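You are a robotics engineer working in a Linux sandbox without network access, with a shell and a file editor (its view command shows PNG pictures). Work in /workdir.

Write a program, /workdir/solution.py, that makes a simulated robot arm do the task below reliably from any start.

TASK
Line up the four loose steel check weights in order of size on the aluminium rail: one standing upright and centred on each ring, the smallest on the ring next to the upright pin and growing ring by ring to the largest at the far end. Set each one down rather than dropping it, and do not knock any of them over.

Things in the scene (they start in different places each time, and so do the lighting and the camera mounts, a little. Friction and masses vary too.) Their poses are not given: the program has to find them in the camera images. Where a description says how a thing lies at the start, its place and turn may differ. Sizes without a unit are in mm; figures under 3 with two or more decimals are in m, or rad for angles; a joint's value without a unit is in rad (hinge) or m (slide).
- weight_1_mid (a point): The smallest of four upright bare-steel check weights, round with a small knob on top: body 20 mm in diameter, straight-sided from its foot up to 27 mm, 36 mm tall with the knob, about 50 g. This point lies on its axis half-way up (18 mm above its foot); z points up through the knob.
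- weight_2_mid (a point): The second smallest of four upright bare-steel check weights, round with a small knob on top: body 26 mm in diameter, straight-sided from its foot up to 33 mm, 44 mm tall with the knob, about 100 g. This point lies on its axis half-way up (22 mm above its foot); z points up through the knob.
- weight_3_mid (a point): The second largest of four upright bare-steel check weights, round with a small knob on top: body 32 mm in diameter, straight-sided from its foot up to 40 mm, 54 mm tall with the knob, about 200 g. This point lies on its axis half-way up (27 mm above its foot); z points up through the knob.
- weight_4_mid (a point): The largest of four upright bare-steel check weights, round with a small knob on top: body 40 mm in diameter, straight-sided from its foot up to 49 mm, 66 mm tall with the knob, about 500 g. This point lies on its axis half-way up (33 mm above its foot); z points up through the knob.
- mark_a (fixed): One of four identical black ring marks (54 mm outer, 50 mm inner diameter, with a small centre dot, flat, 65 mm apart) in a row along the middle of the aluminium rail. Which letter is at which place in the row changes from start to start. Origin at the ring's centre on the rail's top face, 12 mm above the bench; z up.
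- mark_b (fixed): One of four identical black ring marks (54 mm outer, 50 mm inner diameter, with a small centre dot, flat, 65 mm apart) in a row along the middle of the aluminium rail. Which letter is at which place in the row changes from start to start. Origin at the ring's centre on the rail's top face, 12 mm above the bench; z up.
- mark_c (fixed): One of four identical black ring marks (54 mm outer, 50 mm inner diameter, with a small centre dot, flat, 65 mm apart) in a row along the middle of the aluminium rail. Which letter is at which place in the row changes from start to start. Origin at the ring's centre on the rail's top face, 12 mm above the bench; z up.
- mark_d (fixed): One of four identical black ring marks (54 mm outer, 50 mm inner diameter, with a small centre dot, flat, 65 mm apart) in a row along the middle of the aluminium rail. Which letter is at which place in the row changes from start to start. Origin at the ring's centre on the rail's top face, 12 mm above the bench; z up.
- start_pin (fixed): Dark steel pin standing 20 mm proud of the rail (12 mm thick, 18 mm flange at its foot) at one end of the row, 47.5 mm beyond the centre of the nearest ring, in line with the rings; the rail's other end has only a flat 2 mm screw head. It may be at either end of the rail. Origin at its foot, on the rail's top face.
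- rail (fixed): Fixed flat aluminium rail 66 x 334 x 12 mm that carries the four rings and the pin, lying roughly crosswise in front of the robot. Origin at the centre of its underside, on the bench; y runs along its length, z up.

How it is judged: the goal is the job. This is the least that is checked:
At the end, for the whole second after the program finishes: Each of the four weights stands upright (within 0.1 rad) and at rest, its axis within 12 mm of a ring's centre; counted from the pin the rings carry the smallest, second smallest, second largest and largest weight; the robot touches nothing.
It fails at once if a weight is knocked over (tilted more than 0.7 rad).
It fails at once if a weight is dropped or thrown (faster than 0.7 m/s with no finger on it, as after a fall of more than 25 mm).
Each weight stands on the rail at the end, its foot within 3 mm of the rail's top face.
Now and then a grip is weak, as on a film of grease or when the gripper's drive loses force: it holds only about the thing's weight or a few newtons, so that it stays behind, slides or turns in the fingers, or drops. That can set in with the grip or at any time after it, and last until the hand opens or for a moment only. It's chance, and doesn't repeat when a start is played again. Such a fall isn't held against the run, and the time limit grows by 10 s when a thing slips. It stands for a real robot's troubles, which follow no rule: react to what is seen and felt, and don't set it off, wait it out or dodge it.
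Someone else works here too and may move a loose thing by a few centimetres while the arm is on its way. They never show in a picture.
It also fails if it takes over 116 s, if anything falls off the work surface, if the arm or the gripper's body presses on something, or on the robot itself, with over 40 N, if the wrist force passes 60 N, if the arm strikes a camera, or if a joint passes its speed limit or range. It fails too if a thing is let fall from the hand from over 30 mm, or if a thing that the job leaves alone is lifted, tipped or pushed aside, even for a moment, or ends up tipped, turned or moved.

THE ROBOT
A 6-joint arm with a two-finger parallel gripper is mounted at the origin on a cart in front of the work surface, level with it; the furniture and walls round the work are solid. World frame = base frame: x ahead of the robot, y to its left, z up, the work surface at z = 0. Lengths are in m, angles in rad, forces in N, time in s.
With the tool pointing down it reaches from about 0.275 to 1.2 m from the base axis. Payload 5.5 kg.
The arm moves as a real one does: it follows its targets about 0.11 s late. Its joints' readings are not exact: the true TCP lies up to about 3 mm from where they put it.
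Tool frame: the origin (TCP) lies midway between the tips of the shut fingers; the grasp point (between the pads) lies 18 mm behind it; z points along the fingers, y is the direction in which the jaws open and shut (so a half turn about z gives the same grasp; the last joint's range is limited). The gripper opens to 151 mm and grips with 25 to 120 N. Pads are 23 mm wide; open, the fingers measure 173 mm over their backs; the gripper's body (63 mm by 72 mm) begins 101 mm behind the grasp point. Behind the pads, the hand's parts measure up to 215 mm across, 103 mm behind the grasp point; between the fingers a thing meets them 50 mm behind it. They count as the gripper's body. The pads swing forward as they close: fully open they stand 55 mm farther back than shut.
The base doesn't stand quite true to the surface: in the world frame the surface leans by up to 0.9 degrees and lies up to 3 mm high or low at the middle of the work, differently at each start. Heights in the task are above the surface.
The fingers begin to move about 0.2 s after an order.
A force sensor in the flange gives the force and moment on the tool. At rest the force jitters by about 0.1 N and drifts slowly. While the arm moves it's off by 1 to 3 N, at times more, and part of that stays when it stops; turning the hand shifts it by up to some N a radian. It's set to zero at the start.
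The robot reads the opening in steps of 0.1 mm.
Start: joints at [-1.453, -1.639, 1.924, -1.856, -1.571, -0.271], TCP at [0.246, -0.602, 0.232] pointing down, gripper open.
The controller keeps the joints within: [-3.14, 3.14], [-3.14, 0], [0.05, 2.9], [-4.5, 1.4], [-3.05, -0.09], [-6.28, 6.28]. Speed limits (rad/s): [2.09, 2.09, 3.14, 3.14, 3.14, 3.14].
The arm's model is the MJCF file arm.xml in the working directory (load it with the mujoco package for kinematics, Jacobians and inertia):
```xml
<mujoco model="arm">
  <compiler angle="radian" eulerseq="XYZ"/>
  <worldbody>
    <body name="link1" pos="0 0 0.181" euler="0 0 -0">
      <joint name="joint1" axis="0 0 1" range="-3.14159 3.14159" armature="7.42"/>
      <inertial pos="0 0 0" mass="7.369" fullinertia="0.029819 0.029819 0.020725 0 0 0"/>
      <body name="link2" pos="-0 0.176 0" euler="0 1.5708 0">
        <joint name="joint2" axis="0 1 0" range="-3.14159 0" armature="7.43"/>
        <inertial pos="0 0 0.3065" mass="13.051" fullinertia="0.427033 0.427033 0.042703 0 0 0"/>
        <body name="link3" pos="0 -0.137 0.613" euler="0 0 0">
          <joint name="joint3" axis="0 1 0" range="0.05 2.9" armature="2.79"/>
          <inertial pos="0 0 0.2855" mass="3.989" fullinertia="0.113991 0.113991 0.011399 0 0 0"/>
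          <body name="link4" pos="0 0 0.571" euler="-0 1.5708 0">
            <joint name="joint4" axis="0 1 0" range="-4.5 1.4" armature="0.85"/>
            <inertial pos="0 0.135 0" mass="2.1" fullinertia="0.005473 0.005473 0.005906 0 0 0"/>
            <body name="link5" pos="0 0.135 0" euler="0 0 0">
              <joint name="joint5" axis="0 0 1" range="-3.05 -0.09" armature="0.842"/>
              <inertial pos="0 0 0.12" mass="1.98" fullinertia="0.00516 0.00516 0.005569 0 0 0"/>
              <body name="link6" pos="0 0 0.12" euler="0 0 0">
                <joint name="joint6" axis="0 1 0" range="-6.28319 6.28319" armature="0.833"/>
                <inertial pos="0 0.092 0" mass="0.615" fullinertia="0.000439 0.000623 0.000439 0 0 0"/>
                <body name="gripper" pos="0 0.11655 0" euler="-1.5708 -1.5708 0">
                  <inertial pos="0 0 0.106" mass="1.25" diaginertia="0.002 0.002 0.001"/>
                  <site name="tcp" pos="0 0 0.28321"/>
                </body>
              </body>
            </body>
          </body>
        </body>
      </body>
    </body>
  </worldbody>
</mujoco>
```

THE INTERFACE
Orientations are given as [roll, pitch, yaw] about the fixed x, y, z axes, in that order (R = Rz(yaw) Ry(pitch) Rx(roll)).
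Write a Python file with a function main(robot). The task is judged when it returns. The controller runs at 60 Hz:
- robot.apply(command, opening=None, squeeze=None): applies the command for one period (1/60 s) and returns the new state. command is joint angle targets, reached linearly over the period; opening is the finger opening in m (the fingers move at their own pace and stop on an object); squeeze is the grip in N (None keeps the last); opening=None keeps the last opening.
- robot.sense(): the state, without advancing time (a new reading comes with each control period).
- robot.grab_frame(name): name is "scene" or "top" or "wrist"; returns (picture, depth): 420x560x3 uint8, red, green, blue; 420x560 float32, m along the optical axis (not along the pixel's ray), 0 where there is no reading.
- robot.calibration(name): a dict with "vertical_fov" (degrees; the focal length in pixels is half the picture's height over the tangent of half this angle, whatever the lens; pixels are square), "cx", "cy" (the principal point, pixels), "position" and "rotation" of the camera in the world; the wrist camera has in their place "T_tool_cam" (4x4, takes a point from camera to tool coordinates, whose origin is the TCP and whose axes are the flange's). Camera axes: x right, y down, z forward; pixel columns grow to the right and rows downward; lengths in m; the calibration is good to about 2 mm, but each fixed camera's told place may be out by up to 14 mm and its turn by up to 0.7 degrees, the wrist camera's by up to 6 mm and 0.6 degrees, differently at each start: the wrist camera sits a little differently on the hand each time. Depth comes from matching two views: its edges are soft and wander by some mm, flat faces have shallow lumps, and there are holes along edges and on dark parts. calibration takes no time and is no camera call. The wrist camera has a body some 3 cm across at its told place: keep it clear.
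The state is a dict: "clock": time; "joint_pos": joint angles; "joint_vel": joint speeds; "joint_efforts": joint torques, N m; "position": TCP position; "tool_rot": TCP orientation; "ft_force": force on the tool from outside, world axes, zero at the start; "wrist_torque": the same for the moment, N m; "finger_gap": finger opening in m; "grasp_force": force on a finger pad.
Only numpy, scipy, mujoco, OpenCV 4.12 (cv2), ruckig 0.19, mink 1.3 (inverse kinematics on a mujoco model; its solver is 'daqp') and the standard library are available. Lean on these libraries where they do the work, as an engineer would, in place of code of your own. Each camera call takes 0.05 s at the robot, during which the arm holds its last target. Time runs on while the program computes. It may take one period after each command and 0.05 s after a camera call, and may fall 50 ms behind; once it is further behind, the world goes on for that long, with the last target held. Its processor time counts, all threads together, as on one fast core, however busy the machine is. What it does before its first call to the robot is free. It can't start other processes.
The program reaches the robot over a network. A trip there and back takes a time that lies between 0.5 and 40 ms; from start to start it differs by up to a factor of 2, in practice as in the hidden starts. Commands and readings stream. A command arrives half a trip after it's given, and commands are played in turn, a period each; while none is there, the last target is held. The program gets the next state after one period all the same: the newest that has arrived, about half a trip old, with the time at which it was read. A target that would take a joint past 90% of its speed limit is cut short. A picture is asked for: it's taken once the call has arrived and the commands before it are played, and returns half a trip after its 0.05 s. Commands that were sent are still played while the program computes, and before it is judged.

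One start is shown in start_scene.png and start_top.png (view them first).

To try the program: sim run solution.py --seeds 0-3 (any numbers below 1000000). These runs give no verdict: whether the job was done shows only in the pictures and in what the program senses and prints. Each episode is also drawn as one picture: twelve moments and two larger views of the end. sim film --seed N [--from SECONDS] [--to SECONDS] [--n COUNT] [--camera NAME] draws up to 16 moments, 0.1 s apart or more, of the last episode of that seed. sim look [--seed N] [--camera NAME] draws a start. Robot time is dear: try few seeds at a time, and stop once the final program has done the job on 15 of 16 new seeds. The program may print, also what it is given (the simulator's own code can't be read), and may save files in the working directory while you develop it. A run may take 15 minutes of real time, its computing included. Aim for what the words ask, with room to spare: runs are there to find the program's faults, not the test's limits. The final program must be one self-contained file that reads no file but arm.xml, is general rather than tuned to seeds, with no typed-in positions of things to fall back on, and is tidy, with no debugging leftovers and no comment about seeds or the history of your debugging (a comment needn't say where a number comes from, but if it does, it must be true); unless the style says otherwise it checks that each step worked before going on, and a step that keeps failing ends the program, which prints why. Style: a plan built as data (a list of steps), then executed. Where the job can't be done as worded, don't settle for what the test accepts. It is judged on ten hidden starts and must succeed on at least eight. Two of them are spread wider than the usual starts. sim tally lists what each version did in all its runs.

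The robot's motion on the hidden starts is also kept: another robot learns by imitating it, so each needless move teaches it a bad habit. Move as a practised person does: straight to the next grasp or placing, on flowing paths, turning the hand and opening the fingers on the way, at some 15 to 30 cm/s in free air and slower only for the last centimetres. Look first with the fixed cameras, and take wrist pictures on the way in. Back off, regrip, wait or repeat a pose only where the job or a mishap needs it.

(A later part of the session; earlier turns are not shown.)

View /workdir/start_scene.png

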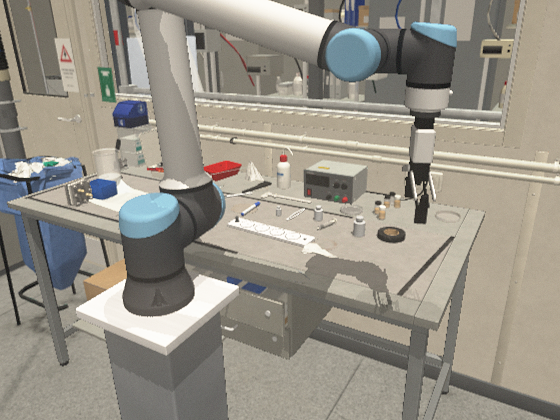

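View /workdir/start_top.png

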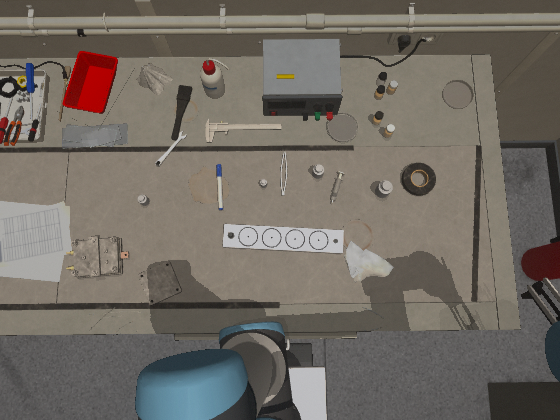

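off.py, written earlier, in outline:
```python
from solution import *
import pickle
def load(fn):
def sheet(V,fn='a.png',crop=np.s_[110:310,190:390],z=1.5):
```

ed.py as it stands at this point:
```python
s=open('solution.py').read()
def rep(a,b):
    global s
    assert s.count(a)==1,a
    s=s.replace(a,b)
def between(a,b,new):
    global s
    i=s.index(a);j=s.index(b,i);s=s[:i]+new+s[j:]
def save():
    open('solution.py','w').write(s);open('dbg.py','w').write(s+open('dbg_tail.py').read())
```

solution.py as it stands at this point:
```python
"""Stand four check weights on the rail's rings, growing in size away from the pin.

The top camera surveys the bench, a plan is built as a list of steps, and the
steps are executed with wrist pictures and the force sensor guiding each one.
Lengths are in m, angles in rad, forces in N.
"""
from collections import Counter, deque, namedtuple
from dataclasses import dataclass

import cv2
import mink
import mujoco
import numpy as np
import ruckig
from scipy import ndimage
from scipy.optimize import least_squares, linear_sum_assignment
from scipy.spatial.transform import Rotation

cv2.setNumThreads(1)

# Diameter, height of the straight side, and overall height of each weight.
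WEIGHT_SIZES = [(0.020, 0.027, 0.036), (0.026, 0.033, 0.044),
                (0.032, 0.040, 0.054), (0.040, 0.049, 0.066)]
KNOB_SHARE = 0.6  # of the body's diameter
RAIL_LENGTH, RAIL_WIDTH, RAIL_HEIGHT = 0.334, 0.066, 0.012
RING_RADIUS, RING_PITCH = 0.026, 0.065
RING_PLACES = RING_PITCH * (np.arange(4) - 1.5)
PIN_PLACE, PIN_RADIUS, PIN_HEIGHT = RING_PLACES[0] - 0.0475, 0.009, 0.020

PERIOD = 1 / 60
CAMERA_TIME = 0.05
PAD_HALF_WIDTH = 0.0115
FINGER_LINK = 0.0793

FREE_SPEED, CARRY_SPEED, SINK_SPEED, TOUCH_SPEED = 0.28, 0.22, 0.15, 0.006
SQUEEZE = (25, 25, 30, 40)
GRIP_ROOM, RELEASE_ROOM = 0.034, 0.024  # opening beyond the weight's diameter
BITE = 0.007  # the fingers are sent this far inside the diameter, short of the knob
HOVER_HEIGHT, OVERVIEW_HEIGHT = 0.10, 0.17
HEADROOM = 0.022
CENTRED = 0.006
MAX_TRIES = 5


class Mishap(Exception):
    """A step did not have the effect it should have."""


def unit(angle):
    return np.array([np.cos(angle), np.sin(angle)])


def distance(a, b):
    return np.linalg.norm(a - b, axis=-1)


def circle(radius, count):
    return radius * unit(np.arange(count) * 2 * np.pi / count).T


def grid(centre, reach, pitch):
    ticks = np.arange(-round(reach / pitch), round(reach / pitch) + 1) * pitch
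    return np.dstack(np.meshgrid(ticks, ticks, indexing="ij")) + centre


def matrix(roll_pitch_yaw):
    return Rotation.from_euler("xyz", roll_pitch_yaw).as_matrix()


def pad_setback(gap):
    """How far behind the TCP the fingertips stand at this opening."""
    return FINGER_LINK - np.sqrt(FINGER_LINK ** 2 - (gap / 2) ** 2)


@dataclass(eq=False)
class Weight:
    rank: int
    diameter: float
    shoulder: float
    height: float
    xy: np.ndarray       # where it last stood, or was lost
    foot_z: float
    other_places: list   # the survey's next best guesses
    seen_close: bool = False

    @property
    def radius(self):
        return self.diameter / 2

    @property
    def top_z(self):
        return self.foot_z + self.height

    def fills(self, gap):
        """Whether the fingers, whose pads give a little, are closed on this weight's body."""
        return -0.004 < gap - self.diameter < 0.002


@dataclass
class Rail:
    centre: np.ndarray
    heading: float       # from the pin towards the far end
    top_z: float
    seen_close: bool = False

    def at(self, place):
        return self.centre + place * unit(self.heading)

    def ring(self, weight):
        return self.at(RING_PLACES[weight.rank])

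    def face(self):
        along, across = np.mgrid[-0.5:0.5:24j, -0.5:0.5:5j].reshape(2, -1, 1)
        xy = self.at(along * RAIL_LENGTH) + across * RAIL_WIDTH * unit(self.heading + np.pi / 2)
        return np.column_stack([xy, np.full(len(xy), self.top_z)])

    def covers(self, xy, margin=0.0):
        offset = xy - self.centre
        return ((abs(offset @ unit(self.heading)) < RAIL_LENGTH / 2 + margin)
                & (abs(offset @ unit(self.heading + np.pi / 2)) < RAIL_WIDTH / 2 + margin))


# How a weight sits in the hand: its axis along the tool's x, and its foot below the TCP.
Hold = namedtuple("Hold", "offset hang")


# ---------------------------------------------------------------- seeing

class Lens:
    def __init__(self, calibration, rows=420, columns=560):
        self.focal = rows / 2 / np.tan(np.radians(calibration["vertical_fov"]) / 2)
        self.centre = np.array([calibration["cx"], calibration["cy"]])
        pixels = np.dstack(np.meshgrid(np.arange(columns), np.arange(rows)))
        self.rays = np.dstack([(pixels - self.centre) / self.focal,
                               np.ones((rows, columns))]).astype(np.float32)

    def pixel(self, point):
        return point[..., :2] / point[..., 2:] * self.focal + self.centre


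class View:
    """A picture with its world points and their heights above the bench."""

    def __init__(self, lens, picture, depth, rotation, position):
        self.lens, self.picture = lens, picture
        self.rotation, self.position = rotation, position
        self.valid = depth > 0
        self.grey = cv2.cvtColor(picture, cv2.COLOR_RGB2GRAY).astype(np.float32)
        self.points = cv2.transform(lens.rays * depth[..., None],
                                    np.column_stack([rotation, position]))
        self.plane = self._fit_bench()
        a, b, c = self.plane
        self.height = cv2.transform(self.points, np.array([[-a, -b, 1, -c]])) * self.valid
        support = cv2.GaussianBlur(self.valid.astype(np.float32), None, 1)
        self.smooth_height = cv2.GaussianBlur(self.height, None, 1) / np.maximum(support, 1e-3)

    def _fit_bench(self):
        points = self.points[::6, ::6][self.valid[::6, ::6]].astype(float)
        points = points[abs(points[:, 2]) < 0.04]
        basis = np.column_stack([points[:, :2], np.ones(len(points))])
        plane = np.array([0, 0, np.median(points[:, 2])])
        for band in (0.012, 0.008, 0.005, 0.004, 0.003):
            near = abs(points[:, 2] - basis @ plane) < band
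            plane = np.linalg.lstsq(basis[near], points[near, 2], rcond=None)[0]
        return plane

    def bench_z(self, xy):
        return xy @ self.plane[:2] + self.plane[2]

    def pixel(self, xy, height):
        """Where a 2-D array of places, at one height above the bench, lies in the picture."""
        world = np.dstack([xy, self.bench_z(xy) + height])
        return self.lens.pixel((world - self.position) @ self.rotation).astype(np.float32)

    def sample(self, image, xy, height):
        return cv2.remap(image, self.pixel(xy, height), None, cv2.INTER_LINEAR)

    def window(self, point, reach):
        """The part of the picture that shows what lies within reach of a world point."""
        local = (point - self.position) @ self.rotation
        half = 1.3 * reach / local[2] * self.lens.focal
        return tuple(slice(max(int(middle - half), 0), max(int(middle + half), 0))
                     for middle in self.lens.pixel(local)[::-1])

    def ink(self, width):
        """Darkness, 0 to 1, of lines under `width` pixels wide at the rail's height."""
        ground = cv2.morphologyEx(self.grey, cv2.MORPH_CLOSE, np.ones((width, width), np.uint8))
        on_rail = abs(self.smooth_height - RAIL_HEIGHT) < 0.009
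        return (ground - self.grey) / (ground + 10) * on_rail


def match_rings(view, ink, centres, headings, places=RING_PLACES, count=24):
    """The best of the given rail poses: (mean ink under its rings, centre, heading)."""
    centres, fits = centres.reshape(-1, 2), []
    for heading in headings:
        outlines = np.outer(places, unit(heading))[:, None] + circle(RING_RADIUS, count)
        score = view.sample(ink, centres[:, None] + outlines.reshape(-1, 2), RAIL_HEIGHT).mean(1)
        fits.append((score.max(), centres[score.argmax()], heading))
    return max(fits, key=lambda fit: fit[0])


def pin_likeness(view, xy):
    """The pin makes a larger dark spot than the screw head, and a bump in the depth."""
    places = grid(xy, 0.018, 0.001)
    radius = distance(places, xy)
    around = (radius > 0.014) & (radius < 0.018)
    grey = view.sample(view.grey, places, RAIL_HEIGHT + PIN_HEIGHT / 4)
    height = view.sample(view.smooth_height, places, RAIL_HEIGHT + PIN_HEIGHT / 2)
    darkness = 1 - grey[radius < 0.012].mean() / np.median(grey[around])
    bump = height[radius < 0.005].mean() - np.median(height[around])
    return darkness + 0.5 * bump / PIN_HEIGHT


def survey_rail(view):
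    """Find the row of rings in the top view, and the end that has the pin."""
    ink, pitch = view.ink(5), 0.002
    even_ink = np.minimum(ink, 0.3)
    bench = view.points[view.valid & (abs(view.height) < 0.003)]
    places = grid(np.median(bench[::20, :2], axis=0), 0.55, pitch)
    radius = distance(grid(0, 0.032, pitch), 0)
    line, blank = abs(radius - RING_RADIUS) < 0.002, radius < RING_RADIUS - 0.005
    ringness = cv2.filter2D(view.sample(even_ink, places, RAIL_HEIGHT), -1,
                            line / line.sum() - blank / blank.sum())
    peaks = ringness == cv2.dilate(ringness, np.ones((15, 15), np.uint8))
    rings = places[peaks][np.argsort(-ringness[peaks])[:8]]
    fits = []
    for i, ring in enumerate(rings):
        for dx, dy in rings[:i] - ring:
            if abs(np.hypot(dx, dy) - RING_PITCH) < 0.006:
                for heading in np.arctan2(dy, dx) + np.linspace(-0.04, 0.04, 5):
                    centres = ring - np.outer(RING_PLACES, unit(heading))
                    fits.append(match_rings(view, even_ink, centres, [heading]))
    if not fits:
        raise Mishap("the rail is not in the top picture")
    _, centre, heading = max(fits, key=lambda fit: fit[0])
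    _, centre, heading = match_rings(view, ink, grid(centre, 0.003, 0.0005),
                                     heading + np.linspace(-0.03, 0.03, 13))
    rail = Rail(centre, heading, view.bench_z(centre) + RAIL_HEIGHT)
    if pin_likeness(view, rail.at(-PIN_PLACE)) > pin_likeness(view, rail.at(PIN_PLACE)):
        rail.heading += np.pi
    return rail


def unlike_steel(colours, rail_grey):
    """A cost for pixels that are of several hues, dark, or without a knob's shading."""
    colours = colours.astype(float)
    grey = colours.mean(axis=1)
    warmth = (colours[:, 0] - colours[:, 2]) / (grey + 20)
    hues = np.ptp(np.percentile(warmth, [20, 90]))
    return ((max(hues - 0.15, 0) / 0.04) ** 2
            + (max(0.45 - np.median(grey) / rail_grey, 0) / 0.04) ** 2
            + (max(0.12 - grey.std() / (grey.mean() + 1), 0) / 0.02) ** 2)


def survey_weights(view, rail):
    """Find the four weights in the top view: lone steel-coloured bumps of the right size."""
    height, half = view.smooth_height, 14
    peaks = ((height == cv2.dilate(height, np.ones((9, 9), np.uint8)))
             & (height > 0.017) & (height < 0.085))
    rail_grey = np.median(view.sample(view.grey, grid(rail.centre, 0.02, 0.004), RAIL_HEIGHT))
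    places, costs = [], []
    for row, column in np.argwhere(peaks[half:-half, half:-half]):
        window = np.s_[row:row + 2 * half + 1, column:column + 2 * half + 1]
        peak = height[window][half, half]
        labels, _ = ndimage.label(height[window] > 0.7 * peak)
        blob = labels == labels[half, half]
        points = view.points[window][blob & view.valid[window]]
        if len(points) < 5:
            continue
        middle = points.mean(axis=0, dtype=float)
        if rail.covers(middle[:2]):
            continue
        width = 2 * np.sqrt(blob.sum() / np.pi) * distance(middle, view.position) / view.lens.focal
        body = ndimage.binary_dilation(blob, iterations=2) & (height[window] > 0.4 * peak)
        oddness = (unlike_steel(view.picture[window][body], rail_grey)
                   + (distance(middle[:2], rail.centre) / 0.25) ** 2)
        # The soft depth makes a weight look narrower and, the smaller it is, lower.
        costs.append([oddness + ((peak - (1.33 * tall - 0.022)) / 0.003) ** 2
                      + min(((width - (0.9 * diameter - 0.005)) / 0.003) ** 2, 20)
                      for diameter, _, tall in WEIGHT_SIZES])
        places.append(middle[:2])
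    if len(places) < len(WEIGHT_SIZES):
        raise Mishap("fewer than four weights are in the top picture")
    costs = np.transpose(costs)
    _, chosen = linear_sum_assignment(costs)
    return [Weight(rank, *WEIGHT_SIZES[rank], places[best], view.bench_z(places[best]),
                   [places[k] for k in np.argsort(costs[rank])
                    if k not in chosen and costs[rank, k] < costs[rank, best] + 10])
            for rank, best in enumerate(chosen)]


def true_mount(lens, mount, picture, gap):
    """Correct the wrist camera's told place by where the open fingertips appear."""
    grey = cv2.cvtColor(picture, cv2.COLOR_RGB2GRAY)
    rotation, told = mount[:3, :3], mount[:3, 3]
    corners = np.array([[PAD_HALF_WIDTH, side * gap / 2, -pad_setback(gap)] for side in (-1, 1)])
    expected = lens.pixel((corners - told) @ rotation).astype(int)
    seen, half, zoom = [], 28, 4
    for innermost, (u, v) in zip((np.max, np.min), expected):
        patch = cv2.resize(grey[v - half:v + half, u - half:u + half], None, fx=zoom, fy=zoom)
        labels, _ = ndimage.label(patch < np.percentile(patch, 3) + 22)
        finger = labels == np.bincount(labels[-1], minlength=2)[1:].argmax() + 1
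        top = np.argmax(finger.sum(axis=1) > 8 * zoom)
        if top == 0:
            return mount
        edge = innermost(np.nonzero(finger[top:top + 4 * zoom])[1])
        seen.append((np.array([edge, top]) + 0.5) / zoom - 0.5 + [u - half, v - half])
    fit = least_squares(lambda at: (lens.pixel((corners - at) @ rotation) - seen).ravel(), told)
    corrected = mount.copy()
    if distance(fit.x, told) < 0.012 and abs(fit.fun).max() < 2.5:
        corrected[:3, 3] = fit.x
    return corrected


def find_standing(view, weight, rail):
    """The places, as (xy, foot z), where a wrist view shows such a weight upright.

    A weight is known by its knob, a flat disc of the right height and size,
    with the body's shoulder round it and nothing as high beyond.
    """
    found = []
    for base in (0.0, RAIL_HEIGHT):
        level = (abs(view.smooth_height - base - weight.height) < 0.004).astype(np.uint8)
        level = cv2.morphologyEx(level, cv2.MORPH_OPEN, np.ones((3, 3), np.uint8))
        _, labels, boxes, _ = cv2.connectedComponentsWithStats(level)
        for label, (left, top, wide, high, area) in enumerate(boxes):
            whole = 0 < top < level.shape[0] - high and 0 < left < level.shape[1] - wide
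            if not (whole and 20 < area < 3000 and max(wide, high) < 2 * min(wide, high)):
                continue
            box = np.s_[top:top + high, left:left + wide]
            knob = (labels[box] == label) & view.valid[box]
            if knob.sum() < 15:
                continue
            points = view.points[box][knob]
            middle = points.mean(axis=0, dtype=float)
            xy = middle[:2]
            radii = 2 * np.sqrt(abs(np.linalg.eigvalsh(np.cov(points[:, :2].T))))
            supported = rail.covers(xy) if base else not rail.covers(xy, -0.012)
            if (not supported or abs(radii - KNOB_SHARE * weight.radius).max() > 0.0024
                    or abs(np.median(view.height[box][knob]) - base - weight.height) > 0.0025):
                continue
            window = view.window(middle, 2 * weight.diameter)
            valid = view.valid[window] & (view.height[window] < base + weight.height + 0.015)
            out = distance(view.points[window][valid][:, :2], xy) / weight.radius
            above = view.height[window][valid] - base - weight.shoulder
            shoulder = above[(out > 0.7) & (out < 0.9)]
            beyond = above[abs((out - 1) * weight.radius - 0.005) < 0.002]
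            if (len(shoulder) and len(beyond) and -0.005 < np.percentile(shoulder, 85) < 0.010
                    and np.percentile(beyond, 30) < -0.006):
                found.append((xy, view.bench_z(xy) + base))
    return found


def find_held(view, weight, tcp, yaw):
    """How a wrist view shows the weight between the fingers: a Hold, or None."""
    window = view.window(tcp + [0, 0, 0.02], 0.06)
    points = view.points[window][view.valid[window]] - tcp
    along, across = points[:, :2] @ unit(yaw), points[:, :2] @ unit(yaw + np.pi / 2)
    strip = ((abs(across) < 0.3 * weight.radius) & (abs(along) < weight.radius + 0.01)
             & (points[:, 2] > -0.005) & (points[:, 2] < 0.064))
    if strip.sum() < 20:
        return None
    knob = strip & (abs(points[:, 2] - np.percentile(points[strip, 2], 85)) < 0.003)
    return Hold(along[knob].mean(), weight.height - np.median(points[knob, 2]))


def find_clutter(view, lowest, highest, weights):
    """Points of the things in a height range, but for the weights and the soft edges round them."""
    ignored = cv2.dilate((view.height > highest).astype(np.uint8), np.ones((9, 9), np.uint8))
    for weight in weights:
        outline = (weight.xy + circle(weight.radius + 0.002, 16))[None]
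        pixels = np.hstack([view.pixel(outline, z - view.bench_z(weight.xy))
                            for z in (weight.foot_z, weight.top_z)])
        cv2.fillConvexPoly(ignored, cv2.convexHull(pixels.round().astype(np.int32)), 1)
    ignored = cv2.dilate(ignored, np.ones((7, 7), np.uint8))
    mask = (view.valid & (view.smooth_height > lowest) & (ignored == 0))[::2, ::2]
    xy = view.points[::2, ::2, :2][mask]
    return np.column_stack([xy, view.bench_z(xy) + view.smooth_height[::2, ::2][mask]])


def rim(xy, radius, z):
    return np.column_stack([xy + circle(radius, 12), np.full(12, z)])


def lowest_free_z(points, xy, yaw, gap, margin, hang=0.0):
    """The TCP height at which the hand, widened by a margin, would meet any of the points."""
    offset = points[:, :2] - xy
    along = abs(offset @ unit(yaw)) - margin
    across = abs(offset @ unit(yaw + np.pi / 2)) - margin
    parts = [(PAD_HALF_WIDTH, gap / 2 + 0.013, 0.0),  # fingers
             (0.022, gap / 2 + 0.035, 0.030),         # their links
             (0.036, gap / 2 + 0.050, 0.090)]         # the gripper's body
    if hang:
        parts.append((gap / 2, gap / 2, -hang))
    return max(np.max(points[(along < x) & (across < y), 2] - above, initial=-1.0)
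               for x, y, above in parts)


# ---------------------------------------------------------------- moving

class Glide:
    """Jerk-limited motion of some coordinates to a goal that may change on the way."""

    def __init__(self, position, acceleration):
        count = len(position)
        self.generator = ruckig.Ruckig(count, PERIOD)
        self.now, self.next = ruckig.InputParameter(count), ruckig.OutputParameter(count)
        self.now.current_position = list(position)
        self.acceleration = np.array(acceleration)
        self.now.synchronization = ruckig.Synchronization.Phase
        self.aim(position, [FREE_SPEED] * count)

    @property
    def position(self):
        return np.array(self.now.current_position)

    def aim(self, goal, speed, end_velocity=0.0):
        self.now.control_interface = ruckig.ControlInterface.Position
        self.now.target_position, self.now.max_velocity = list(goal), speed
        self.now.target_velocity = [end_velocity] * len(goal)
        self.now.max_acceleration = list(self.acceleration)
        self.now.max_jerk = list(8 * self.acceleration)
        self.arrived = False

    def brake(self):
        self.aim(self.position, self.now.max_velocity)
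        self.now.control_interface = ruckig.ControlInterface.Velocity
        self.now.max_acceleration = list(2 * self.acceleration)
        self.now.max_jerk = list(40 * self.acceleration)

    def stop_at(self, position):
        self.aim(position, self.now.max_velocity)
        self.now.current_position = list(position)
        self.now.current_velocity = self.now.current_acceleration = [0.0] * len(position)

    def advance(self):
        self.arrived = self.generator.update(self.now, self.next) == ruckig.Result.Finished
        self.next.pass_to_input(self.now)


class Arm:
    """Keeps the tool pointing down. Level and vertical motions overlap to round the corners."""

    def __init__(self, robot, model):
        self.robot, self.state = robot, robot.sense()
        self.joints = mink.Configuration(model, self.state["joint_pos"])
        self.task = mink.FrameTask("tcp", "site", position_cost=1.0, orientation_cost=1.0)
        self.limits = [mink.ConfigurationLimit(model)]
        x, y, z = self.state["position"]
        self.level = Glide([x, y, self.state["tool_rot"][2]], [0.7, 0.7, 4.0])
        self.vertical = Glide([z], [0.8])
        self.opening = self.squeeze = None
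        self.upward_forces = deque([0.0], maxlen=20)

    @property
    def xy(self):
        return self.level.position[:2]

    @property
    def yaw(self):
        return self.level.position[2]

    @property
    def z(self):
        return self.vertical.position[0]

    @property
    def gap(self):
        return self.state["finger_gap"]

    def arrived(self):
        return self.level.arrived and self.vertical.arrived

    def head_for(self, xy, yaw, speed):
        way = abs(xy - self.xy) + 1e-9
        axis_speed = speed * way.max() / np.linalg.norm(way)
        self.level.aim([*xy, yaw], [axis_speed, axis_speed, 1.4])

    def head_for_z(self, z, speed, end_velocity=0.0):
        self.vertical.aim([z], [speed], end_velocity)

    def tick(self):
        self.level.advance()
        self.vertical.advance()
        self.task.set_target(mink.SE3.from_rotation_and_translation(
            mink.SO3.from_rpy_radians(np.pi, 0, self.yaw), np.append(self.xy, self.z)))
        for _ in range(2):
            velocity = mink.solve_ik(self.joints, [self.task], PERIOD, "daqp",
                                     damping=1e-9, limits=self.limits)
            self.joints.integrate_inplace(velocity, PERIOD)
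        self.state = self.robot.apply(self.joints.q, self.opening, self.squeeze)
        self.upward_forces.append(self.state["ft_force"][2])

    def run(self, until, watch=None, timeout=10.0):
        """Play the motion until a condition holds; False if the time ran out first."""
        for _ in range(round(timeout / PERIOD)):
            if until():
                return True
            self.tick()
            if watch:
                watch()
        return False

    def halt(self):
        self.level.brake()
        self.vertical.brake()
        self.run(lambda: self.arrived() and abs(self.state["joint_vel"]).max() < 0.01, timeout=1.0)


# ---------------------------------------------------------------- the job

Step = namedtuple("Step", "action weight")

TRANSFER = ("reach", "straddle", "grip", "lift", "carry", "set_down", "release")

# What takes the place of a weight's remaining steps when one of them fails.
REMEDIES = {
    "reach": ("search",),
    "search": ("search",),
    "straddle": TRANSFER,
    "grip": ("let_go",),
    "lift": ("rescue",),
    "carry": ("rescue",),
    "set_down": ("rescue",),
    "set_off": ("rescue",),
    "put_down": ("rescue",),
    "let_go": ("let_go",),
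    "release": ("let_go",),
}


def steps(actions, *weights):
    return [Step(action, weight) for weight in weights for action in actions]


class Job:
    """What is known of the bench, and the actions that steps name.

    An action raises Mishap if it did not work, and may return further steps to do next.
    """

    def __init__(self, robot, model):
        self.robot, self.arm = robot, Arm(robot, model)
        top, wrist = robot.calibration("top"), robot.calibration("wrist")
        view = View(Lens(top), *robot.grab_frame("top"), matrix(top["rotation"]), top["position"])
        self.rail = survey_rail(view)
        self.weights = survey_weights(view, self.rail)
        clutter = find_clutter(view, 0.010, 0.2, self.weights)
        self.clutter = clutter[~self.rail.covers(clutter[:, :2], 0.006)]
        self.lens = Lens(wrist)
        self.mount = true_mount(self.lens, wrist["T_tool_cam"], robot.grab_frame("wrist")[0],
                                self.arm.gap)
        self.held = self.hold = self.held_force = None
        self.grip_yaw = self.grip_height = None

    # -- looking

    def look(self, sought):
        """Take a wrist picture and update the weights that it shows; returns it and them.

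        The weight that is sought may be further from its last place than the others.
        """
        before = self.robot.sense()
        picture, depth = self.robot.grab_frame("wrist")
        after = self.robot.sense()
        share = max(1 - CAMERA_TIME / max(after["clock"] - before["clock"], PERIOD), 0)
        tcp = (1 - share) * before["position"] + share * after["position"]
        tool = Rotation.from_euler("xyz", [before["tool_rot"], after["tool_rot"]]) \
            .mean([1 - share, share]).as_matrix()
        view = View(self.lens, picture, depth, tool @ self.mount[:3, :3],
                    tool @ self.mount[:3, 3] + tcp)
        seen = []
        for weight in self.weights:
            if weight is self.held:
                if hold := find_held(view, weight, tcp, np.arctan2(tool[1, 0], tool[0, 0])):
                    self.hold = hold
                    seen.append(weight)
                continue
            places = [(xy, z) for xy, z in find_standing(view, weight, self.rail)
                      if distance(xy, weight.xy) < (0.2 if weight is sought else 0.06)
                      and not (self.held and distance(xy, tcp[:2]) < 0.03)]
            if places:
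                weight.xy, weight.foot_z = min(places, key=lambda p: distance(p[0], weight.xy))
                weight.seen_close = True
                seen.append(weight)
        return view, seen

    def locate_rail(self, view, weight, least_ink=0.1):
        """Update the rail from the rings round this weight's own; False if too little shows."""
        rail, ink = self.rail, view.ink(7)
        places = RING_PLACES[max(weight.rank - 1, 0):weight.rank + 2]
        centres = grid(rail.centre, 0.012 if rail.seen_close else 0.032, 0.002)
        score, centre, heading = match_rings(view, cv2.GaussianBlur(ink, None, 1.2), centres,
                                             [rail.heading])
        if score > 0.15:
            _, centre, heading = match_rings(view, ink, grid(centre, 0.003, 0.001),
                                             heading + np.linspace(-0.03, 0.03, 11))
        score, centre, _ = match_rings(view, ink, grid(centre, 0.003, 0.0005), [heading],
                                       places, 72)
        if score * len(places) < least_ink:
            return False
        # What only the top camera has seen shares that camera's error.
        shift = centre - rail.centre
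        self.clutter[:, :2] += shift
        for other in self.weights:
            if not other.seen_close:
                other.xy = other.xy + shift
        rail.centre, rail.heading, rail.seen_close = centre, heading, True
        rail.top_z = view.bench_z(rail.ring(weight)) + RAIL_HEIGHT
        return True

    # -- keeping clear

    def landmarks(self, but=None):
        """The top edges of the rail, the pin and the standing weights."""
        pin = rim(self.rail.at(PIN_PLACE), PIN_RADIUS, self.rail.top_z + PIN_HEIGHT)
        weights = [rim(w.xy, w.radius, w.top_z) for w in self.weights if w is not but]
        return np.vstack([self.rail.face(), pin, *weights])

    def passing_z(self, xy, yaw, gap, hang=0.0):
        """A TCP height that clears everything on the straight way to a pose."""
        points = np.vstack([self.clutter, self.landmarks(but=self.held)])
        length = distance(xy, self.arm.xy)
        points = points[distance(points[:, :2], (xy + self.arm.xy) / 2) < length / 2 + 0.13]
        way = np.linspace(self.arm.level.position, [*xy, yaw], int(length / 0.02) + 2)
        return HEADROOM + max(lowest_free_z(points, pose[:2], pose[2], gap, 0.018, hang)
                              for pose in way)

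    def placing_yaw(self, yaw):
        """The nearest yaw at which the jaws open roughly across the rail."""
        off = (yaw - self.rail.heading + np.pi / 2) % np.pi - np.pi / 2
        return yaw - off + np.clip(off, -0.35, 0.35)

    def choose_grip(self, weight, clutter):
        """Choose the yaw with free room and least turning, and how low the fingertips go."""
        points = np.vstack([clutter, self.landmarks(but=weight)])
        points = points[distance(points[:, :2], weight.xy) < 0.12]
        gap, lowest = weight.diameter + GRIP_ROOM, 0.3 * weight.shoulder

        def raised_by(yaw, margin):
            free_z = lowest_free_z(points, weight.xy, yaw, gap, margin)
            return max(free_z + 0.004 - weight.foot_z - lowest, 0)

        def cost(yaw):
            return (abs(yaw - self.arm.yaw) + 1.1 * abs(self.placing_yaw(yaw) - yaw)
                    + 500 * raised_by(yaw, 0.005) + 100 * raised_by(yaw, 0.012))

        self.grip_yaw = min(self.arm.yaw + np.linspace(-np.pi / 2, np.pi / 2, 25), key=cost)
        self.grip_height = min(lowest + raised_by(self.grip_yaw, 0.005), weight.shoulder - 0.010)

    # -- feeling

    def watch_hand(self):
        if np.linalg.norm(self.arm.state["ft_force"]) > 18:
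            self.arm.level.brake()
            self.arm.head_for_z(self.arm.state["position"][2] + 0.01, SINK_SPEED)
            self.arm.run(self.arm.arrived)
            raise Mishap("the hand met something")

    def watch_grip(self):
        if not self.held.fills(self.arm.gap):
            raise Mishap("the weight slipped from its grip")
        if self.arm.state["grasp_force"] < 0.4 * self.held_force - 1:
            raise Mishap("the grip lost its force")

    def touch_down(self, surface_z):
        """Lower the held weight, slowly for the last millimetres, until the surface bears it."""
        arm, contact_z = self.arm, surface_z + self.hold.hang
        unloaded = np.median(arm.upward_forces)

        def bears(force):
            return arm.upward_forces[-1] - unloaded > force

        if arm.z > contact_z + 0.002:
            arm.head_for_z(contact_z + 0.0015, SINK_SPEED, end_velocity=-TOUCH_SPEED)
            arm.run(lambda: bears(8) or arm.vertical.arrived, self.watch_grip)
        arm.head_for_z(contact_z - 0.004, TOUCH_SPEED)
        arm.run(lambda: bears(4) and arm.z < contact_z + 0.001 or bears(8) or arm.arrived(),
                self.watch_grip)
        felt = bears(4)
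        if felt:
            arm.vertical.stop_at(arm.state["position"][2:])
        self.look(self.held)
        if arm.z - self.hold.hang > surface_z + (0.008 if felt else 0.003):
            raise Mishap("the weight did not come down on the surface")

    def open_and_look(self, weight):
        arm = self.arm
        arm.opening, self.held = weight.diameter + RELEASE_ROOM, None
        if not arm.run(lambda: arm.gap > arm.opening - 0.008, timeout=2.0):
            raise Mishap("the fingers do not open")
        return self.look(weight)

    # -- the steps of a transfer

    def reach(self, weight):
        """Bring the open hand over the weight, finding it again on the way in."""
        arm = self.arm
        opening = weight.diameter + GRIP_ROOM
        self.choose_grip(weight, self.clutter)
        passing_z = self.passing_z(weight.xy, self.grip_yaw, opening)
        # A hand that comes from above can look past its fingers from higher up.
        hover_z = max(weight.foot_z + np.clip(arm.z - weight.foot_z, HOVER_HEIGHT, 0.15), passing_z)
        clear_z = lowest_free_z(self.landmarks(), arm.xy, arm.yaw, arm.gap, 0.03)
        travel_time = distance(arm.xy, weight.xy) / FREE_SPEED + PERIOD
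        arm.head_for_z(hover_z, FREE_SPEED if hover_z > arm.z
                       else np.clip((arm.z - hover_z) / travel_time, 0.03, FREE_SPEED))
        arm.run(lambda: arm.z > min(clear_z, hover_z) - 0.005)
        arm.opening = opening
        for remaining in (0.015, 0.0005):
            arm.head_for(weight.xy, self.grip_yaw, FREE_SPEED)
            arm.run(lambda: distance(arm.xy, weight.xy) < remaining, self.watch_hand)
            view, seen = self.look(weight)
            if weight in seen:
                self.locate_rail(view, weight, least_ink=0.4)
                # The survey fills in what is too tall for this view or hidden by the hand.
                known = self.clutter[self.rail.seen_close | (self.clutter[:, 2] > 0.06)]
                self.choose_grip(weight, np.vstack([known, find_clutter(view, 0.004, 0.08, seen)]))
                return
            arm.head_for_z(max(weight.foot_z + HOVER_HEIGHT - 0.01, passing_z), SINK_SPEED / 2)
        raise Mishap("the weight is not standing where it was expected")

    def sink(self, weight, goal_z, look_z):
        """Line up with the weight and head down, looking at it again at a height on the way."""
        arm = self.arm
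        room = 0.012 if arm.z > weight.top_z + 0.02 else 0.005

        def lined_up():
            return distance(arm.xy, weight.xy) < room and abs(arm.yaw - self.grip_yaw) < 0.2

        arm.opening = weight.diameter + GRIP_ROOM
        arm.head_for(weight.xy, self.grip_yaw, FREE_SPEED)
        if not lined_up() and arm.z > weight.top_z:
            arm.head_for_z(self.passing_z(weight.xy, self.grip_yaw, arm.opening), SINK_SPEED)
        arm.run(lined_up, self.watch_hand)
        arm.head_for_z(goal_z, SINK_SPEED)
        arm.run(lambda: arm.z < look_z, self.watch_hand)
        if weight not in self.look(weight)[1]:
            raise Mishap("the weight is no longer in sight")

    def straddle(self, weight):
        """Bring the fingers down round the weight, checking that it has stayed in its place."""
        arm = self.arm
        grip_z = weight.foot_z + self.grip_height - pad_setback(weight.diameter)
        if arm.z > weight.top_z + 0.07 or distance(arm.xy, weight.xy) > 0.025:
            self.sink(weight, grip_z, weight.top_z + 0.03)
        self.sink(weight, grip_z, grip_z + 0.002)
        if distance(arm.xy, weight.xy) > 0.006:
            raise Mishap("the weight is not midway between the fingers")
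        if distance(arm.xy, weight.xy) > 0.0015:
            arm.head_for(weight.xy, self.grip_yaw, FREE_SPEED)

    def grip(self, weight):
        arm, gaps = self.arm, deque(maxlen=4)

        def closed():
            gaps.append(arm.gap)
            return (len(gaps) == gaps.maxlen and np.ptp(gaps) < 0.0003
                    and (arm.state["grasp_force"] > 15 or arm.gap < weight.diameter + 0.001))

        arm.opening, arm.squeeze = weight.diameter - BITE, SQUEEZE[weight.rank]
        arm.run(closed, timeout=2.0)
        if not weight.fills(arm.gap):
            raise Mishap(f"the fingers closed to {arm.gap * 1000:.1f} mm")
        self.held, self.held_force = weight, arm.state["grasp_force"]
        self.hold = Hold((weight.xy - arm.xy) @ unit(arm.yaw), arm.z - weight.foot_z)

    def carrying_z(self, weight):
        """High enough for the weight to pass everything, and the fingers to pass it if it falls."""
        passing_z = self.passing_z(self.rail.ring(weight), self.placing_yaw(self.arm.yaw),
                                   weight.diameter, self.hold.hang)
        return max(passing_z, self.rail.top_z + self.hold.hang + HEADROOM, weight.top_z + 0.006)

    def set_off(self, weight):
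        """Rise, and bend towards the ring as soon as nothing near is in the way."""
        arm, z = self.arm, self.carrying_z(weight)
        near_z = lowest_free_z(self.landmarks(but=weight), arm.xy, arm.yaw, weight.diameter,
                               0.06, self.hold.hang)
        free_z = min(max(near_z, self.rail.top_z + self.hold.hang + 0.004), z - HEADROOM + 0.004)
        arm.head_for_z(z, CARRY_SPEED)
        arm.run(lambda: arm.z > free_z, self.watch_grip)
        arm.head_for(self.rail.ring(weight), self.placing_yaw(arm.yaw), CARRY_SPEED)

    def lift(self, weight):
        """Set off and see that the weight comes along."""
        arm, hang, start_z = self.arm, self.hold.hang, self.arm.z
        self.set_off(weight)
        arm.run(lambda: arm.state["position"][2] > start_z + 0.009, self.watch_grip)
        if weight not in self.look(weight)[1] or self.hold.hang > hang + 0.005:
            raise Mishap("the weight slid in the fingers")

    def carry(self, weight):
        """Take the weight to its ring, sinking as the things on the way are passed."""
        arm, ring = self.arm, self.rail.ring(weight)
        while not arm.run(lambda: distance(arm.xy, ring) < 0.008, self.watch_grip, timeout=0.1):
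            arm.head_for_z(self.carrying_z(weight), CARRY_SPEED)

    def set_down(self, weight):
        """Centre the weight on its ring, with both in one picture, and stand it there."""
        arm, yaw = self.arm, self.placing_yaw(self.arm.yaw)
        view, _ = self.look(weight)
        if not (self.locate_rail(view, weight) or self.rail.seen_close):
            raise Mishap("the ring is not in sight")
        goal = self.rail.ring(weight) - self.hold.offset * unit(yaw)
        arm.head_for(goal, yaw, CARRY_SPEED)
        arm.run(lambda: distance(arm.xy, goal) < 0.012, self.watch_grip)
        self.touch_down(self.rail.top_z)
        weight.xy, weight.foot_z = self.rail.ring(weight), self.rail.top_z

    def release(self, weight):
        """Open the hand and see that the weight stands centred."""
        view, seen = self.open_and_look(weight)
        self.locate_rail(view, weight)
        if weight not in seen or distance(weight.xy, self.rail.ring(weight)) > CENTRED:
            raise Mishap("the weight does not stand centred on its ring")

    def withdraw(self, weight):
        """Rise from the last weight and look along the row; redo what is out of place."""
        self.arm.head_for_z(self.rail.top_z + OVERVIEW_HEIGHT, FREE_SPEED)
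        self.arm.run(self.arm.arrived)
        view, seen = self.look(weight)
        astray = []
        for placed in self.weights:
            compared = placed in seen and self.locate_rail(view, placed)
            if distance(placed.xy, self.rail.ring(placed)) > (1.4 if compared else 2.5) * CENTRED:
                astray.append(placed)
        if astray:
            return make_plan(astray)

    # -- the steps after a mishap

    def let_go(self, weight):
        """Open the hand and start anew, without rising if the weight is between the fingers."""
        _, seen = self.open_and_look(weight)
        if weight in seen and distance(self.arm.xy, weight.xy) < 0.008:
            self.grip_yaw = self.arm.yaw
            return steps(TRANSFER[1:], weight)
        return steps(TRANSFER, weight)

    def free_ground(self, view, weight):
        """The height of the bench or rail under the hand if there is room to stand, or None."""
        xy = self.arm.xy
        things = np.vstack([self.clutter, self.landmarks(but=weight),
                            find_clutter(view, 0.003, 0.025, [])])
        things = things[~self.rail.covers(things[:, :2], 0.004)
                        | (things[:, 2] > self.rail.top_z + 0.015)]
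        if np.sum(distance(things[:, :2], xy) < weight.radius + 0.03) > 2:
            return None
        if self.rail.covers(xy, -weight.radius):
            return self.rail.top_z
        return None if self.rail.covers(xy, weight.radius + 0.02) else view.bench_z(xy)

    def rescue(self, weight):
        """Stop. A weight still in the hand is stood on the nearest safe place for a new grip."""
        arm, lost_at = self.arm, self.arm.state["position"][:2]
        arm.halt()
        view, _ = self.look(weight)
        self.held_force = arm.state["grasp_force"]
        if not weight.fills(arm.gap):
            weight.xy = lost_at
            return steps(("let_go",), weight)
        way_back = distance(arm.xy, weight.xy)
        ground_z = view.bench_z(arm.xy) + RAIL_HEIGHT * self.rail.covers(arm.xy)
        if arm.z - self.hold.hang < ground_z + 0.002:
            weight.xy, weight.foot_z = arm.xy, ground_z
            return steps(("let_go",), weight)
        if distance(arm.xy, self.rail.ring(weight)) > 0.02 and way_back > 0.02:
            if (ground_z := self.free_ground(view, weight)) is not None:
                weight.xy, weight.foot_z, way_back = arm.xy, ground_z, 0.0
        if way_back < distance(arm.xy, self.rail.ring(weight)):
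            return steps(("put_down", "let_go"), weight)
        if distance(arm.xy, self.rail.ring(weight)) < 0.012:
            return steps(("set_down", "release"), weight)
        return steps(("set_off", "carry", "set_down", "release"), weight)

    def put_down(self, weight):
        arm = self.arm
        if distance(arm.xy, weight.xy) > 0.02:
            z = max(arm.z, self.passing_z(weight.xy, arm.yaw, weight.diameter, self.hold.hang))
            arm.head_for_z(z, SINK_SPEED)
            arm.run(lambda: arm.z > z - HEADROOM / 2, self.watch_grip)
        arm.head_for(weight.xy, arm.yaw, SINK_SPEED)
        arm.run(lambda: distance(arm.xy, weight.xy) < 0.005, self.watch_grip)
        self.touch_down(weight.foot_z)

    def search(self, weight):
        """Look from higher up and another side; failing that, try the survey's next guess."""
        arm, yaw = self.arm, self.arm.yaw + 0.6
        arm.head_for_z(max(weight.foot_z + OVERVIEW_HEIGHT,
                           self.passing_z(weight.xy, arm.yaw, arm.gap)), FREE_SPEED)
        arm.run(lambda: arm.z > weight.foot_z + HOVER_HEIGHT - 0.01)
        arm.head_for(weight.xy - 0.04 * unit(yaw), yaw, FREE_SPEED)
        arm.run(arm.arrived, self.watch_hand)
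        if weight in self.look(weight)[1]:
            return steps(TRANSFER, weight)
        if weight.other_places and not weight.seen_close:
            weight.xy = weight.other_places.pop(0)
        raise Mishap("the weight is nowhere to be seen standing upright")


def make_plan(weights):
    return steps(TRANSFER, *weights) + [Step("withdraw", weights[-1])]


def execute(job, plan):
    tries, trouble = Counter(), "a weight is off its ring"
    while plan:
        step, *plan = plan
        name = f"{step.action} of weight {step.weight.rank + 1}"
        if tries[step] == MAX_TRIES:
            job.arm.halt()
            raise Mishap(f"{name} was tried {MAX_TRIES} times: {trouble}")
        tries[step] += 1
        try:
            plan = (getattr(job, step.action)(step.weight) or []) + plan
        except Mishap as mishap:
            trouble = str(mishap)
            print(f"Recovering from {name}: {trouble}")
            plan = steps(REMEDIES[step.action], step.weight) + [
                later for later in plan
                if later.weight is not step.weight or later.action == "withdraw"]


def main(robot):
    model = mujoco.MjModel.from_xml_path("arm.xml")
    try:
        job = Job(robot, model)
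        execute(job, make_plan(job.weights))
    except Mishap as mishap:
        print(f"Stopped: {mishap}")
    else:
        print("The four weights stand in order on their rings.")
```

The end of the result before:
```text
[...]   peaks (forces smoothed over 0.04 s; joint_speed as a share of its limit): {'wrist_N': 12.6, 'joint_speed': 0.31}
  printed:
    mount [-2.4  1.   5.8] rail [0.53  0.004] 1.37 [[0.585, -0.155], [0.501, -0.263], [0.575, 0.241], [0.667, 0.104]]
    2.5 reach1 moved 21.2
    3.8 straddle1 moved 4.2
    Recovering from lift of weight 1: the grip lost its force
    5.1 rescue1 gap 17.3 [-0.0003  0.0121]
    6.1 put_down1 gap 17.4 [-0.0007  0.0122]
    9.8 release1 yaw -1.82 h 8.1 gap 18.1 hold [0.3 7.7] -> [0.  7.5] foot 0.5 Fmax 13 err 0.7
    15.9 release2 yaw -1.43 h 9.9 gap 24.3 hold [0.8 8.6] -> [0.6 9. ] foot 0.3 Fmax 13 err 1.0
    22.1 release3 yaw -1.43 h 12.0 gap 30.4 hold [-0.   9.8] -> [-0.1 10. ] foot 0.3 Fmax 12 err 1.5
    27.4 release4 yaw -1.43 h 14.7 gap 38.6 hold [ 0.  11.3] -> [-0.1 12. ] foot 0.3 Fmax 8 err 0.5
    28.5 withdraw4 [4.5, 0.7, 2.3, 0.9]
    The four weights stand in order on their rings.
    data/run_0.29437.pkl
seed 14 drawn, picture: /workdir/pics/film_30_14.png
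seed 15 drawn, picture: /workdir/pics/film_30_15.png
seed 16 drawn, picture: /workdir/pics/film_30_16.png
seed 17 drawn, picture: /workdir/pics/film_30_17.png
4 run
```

```bash
cd /workdir; cat > t3.py <<'E'
from off import *
A=[]
for f in ('0.27205','0.28704','0.27747','0.29437'):
  L,r,W,V=load(f'data/run_{f}.pkl');print(f)
  J=Job.__new__(Job);J.rail=r;J.weights=W;J.clutter=np.zeros((1,3))
  for tag,v,p,a in V:
    if tag[:4] in('rele','with','stra'):
      o=[]
      for w in W:
        for xy,z in find_standing(v,w,r):
          if r.covers(xy): ok=J.locate_rail(v,w);o.append((w.rank+1,ok,((xy-r.ring(w))*1e3).round(1).tolist()))
      if o: print('  ',tag,o)
  A+=[v for v in V if v[0] in('release1','release2','withdraw4')]
sheet(A,crop=np.s_[0:340,130:430],z=1.)
E
python t3.py
```

View /workdir/pics/film_30_15.png

```text
0.27205
   release1 [(1, True, [0.1, -1.1])]
   release2 [(2, True, [0.0, 0.8])]
   straddle3 [(1, True, [2.1, 1.2])]
   release3 [(3, True, [0.1, -1.1])]
   release4 [(4, True, [1.0, 0.3])]
   withdraw4 [(3, True, [0.6, -2.0]), (4, True, [0.7, 0.3])]
0.28704
   release1 [(1, True, [-1.7, 1.3])]
   release2 [(2, True, [-1.7, 0.9])]
   release3 [(3, True, [-1.7, -0.4])]
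   release4 [(4, True, [-0.7, -0.5])]
   withdraw4 [(3, True, [-1.8, -0.5]), (4, True, [-0.7, 0.1])]
0.27747
   release1 [(1, True, [-0.4, 1.0])]
   release2 [(2, True, [0.1, -0.3])]
   straddle3 [(1, True, [2.0, -0.3])]
   release3 [(3, True, [-0.3, 0.4])]
   release4 [(4, True, [-0.3, -0.7])]
   withdraw4 [(2, True, [-0.2, -2.3]), (3, True, [-0.7, -1.1]), (4, True, [-1.0, -0.2])]
0.29437
   release1 [(1, True, [0.7, -0.3])]
   release2 [(1, True, [1.4, 1.0]), (2, True, [-0.7, -0.7])]
   release3 [(1, True, [2.0, 2.2]), (2, True, [-0.6, 0.6]), (3, True, [-0.3, 1.5])]
   straddle4 [(3, True, [1.9, 2.8])]
   release4 [(2, True, [-0.3, 1.4]), (3, True, [-0.0, 2.6]), (4, True, [-0.3, 0.4])]
   withdraw4 [(2, True, [-1.0, 1.0]), (3, True, [0.3, 2.3]), (4, True, [-0.1, 0.9])]
```

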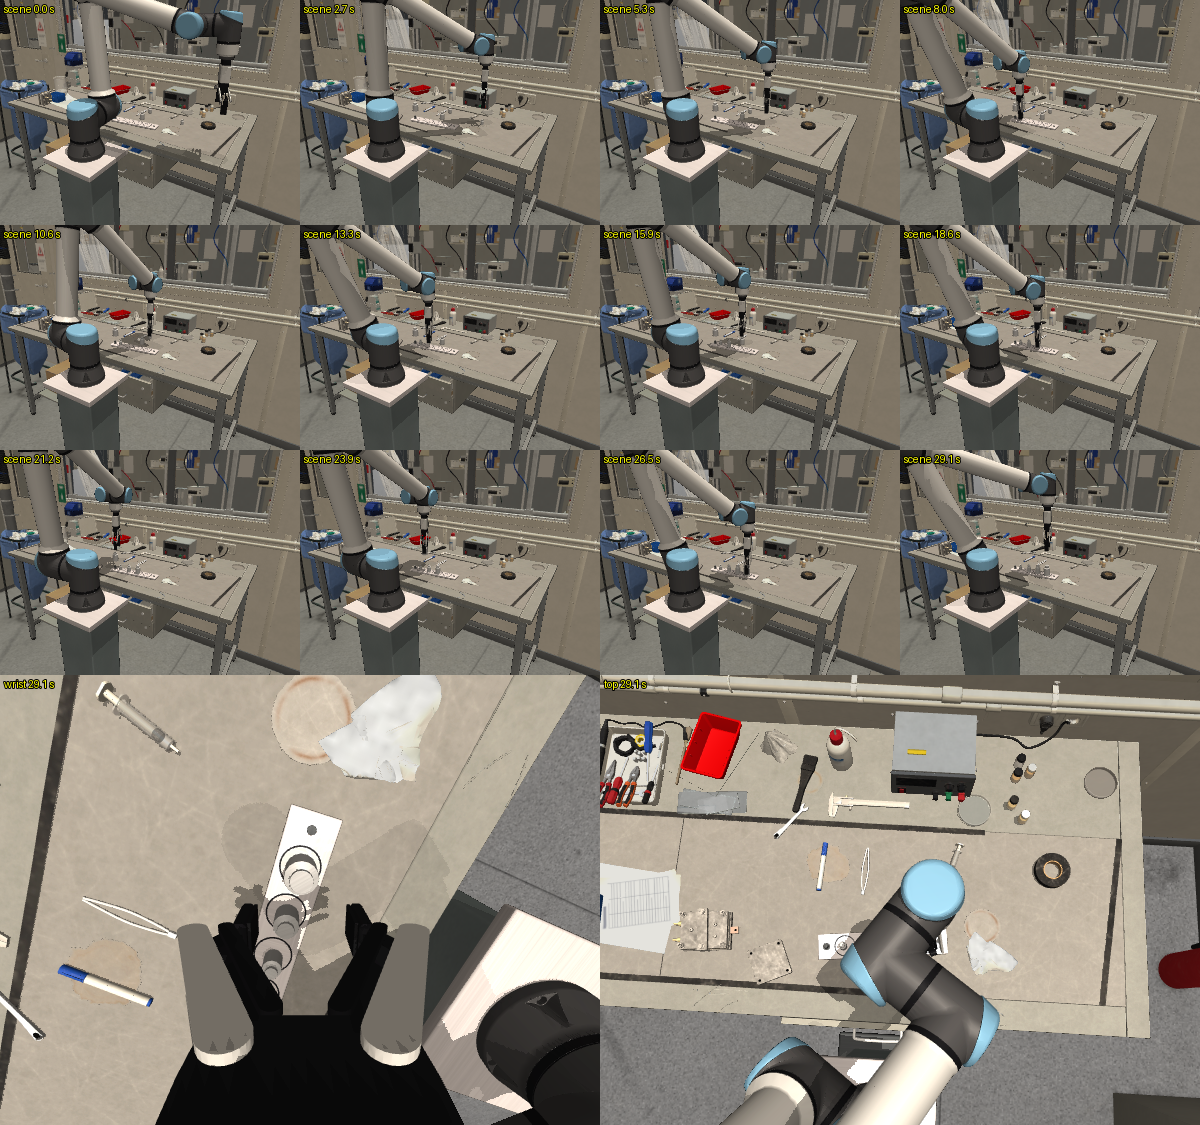

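```bash
cd /workdir; python - <<'E'
from ed import *
rep("""        _, seen = self.open_and_look(weight)
        if weight in seen and distance(self.arm""","""        view, seen = self.open_and_look(weight)
        if (weight in seen and self.locate_rail(view, weight, least_ink=0.2)
                and self.off_centre(weight) < CENTRED / 2):
            return []
        if weight in seen and distance(self.arm""")
rep("""        if weight not in seen or distance(weight.xy, self.rail.ring(weight)) > CENTRED:
            raise Mishap("the weight does not stand centred on its ring")
""","""        if weight not in seen or self.off_centre(weight) > CENTRED:
            raise Mishap("the weight does not stand centred on its ring")
        print(f"Weight {weight.rank + 1} stands {self.off_centre(weight) * 1000:.1f} mm off centre")
""")
rep("if distance(placed.xy, self.rail.ring(placed)) >","if self.off_centre(placed) >")
rep("    # -- keeping clear","""    def off_centre(self, weight):
        return distance(weight.xy, self.rail.ring(weight))

    # -- keeping clear""")
save()
E
awk 'length>100' solution.py; sim run solution.py --seeds 100-107 | grep -v drawn
```

```text
seed 100: ran (29.17 s, 0.05 s of it while the program computed)
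  peaks (forces smoothed over 0.04 s; joint_speed as a share of its limit): {'wrist_N': 12.99, 'joint_speed': 0.3}
  printed:
    Weight 1 stands 1.9 mm off centre
    Weight 2 stands 0.8 mm off centre
    Weight 3 stands 2.5 mm off centre
    Weight 4 stands 0.5 mm off centre
    The four weights stand in order on their rings.
seed 101: ran (28.63 s, 0.07 s of it while the program computed)
  peaks (forces smoothed over 0.04 s; joint_speed as a share of its limit): {'wrist_N': 13.55, 'joint_speed': 0.26}
  printed:
    Weight 1 stands 1.3 mm off centre
    Weight 2 stands 1.0 mm off centre
    Weight 3 stands 1.4 mm off centre
    Weight 4 stands 0.5 mm off centre
    The four weights stand in order on their rings.
seed 102: ran (31.47 s, 0.07 s of it while the program computed)
  peaks (forces smoothed over 0.04 s; joint_speed as a share of its limit): {'wrist_N': 12.85, 'joint_speed': 0.44}; upsets: ['weight_1 was moved 26 mm at 3.1 s']
  printed:
    Weight 1 stands 0.5 mm off centre
    Weight 2 stands 1.1 mm off centre
    Weight 3 stands 1.0 mm off centre
    Weight 4 stands 1.7 mm off centre
    The four weights stand in order on their rings.
seed 103: ran (29.93 s, 0.07 s of it while the program computed)
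  peaks (forces smoothed over 0.04 s; joint_speed as a share of its limit): {'wrist_N': 13.28, 'joint_speed': 0.42}; upsets: ['weight_1 was moved 18 mm at 2.4 s']
  printed:
    Weight 1 stands 0.3 mm off centre
    Weight 2 stands 0.4 mm off centre
    Weight 3 stands 1.7 mm off centre
    Weight 4 stands 1.0 mm off centre
    The four weights stand in order on their rings.
seed 104: ran (28.97 s)
  peaks (forces smoothed over 0.04 s; joint_speed as a share of its limit): {'wrist_N': 13.9, 'joint_speed': 0.24}
  printed:
    Weight 1 stands 1.1 mm off centre
    Weight 2 stands 0.9 mm off centre
    Weight 3 stands 1.1 mm off centre
    Weight 4 stands 0.3 mm off centre
    The four weights stand in order on their rings.
seed 105: ran (30.6 s)
  peaks (forces smoothed over 0.04 s; joint_speed as a share of its limit): {'wrist_N': 11.8, 'joint_speed': 0.29}; upsets: ['weight_1 was moved 29 mm at 1.9 s']
  printed:
    Weight 1 stands 1.6 mm off centre
    Weight 2 stands 0.8 mm off centre
    Weight 3 stands 0.0 mm off centre
    Weight 4 stands 1.2 mm off centre
    The four weights stand in order on their rings.
seed 106: ran (34.29 s)
  peaks (forces smoothed over 0.04 s; joint_speed as a share of its limit): {'wrist_N': 12.21, 'joint_speed': 0.25}
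  printed:
    Recovering from lift of weight 1: the grip lost its force
    Recovering from carry of weight 1: the grip lost its force
    Weight 1 stands 1.1 mm off centre
    Weight 2 stands 1.3 mm off centre
    Weight 3 stands 0.9 mm off centre
    Weight 4 stands 0.9 mm off centre
    The four weights stand in order on their rings.
seed 107: ran (34.64 s, 0.05 s of it while the program computed)
  peaks (forces smoothed over 0.04 s; joint_speed as a share of its limit): {'wrist_N': 47.25, 'joint_speed': 0.33}
  printed:
    Recovering from carry of weight 1: the grip lost its force
    Weight 1 stands 0.5 mm off centre
    Weight 2 stands 0.8 mm off centre
    Weight 3 stands 0.9 mm off centre
    Weight 4 stands 1.7 mm off centre
    The four weights stand in order on their rings.
8 run
```

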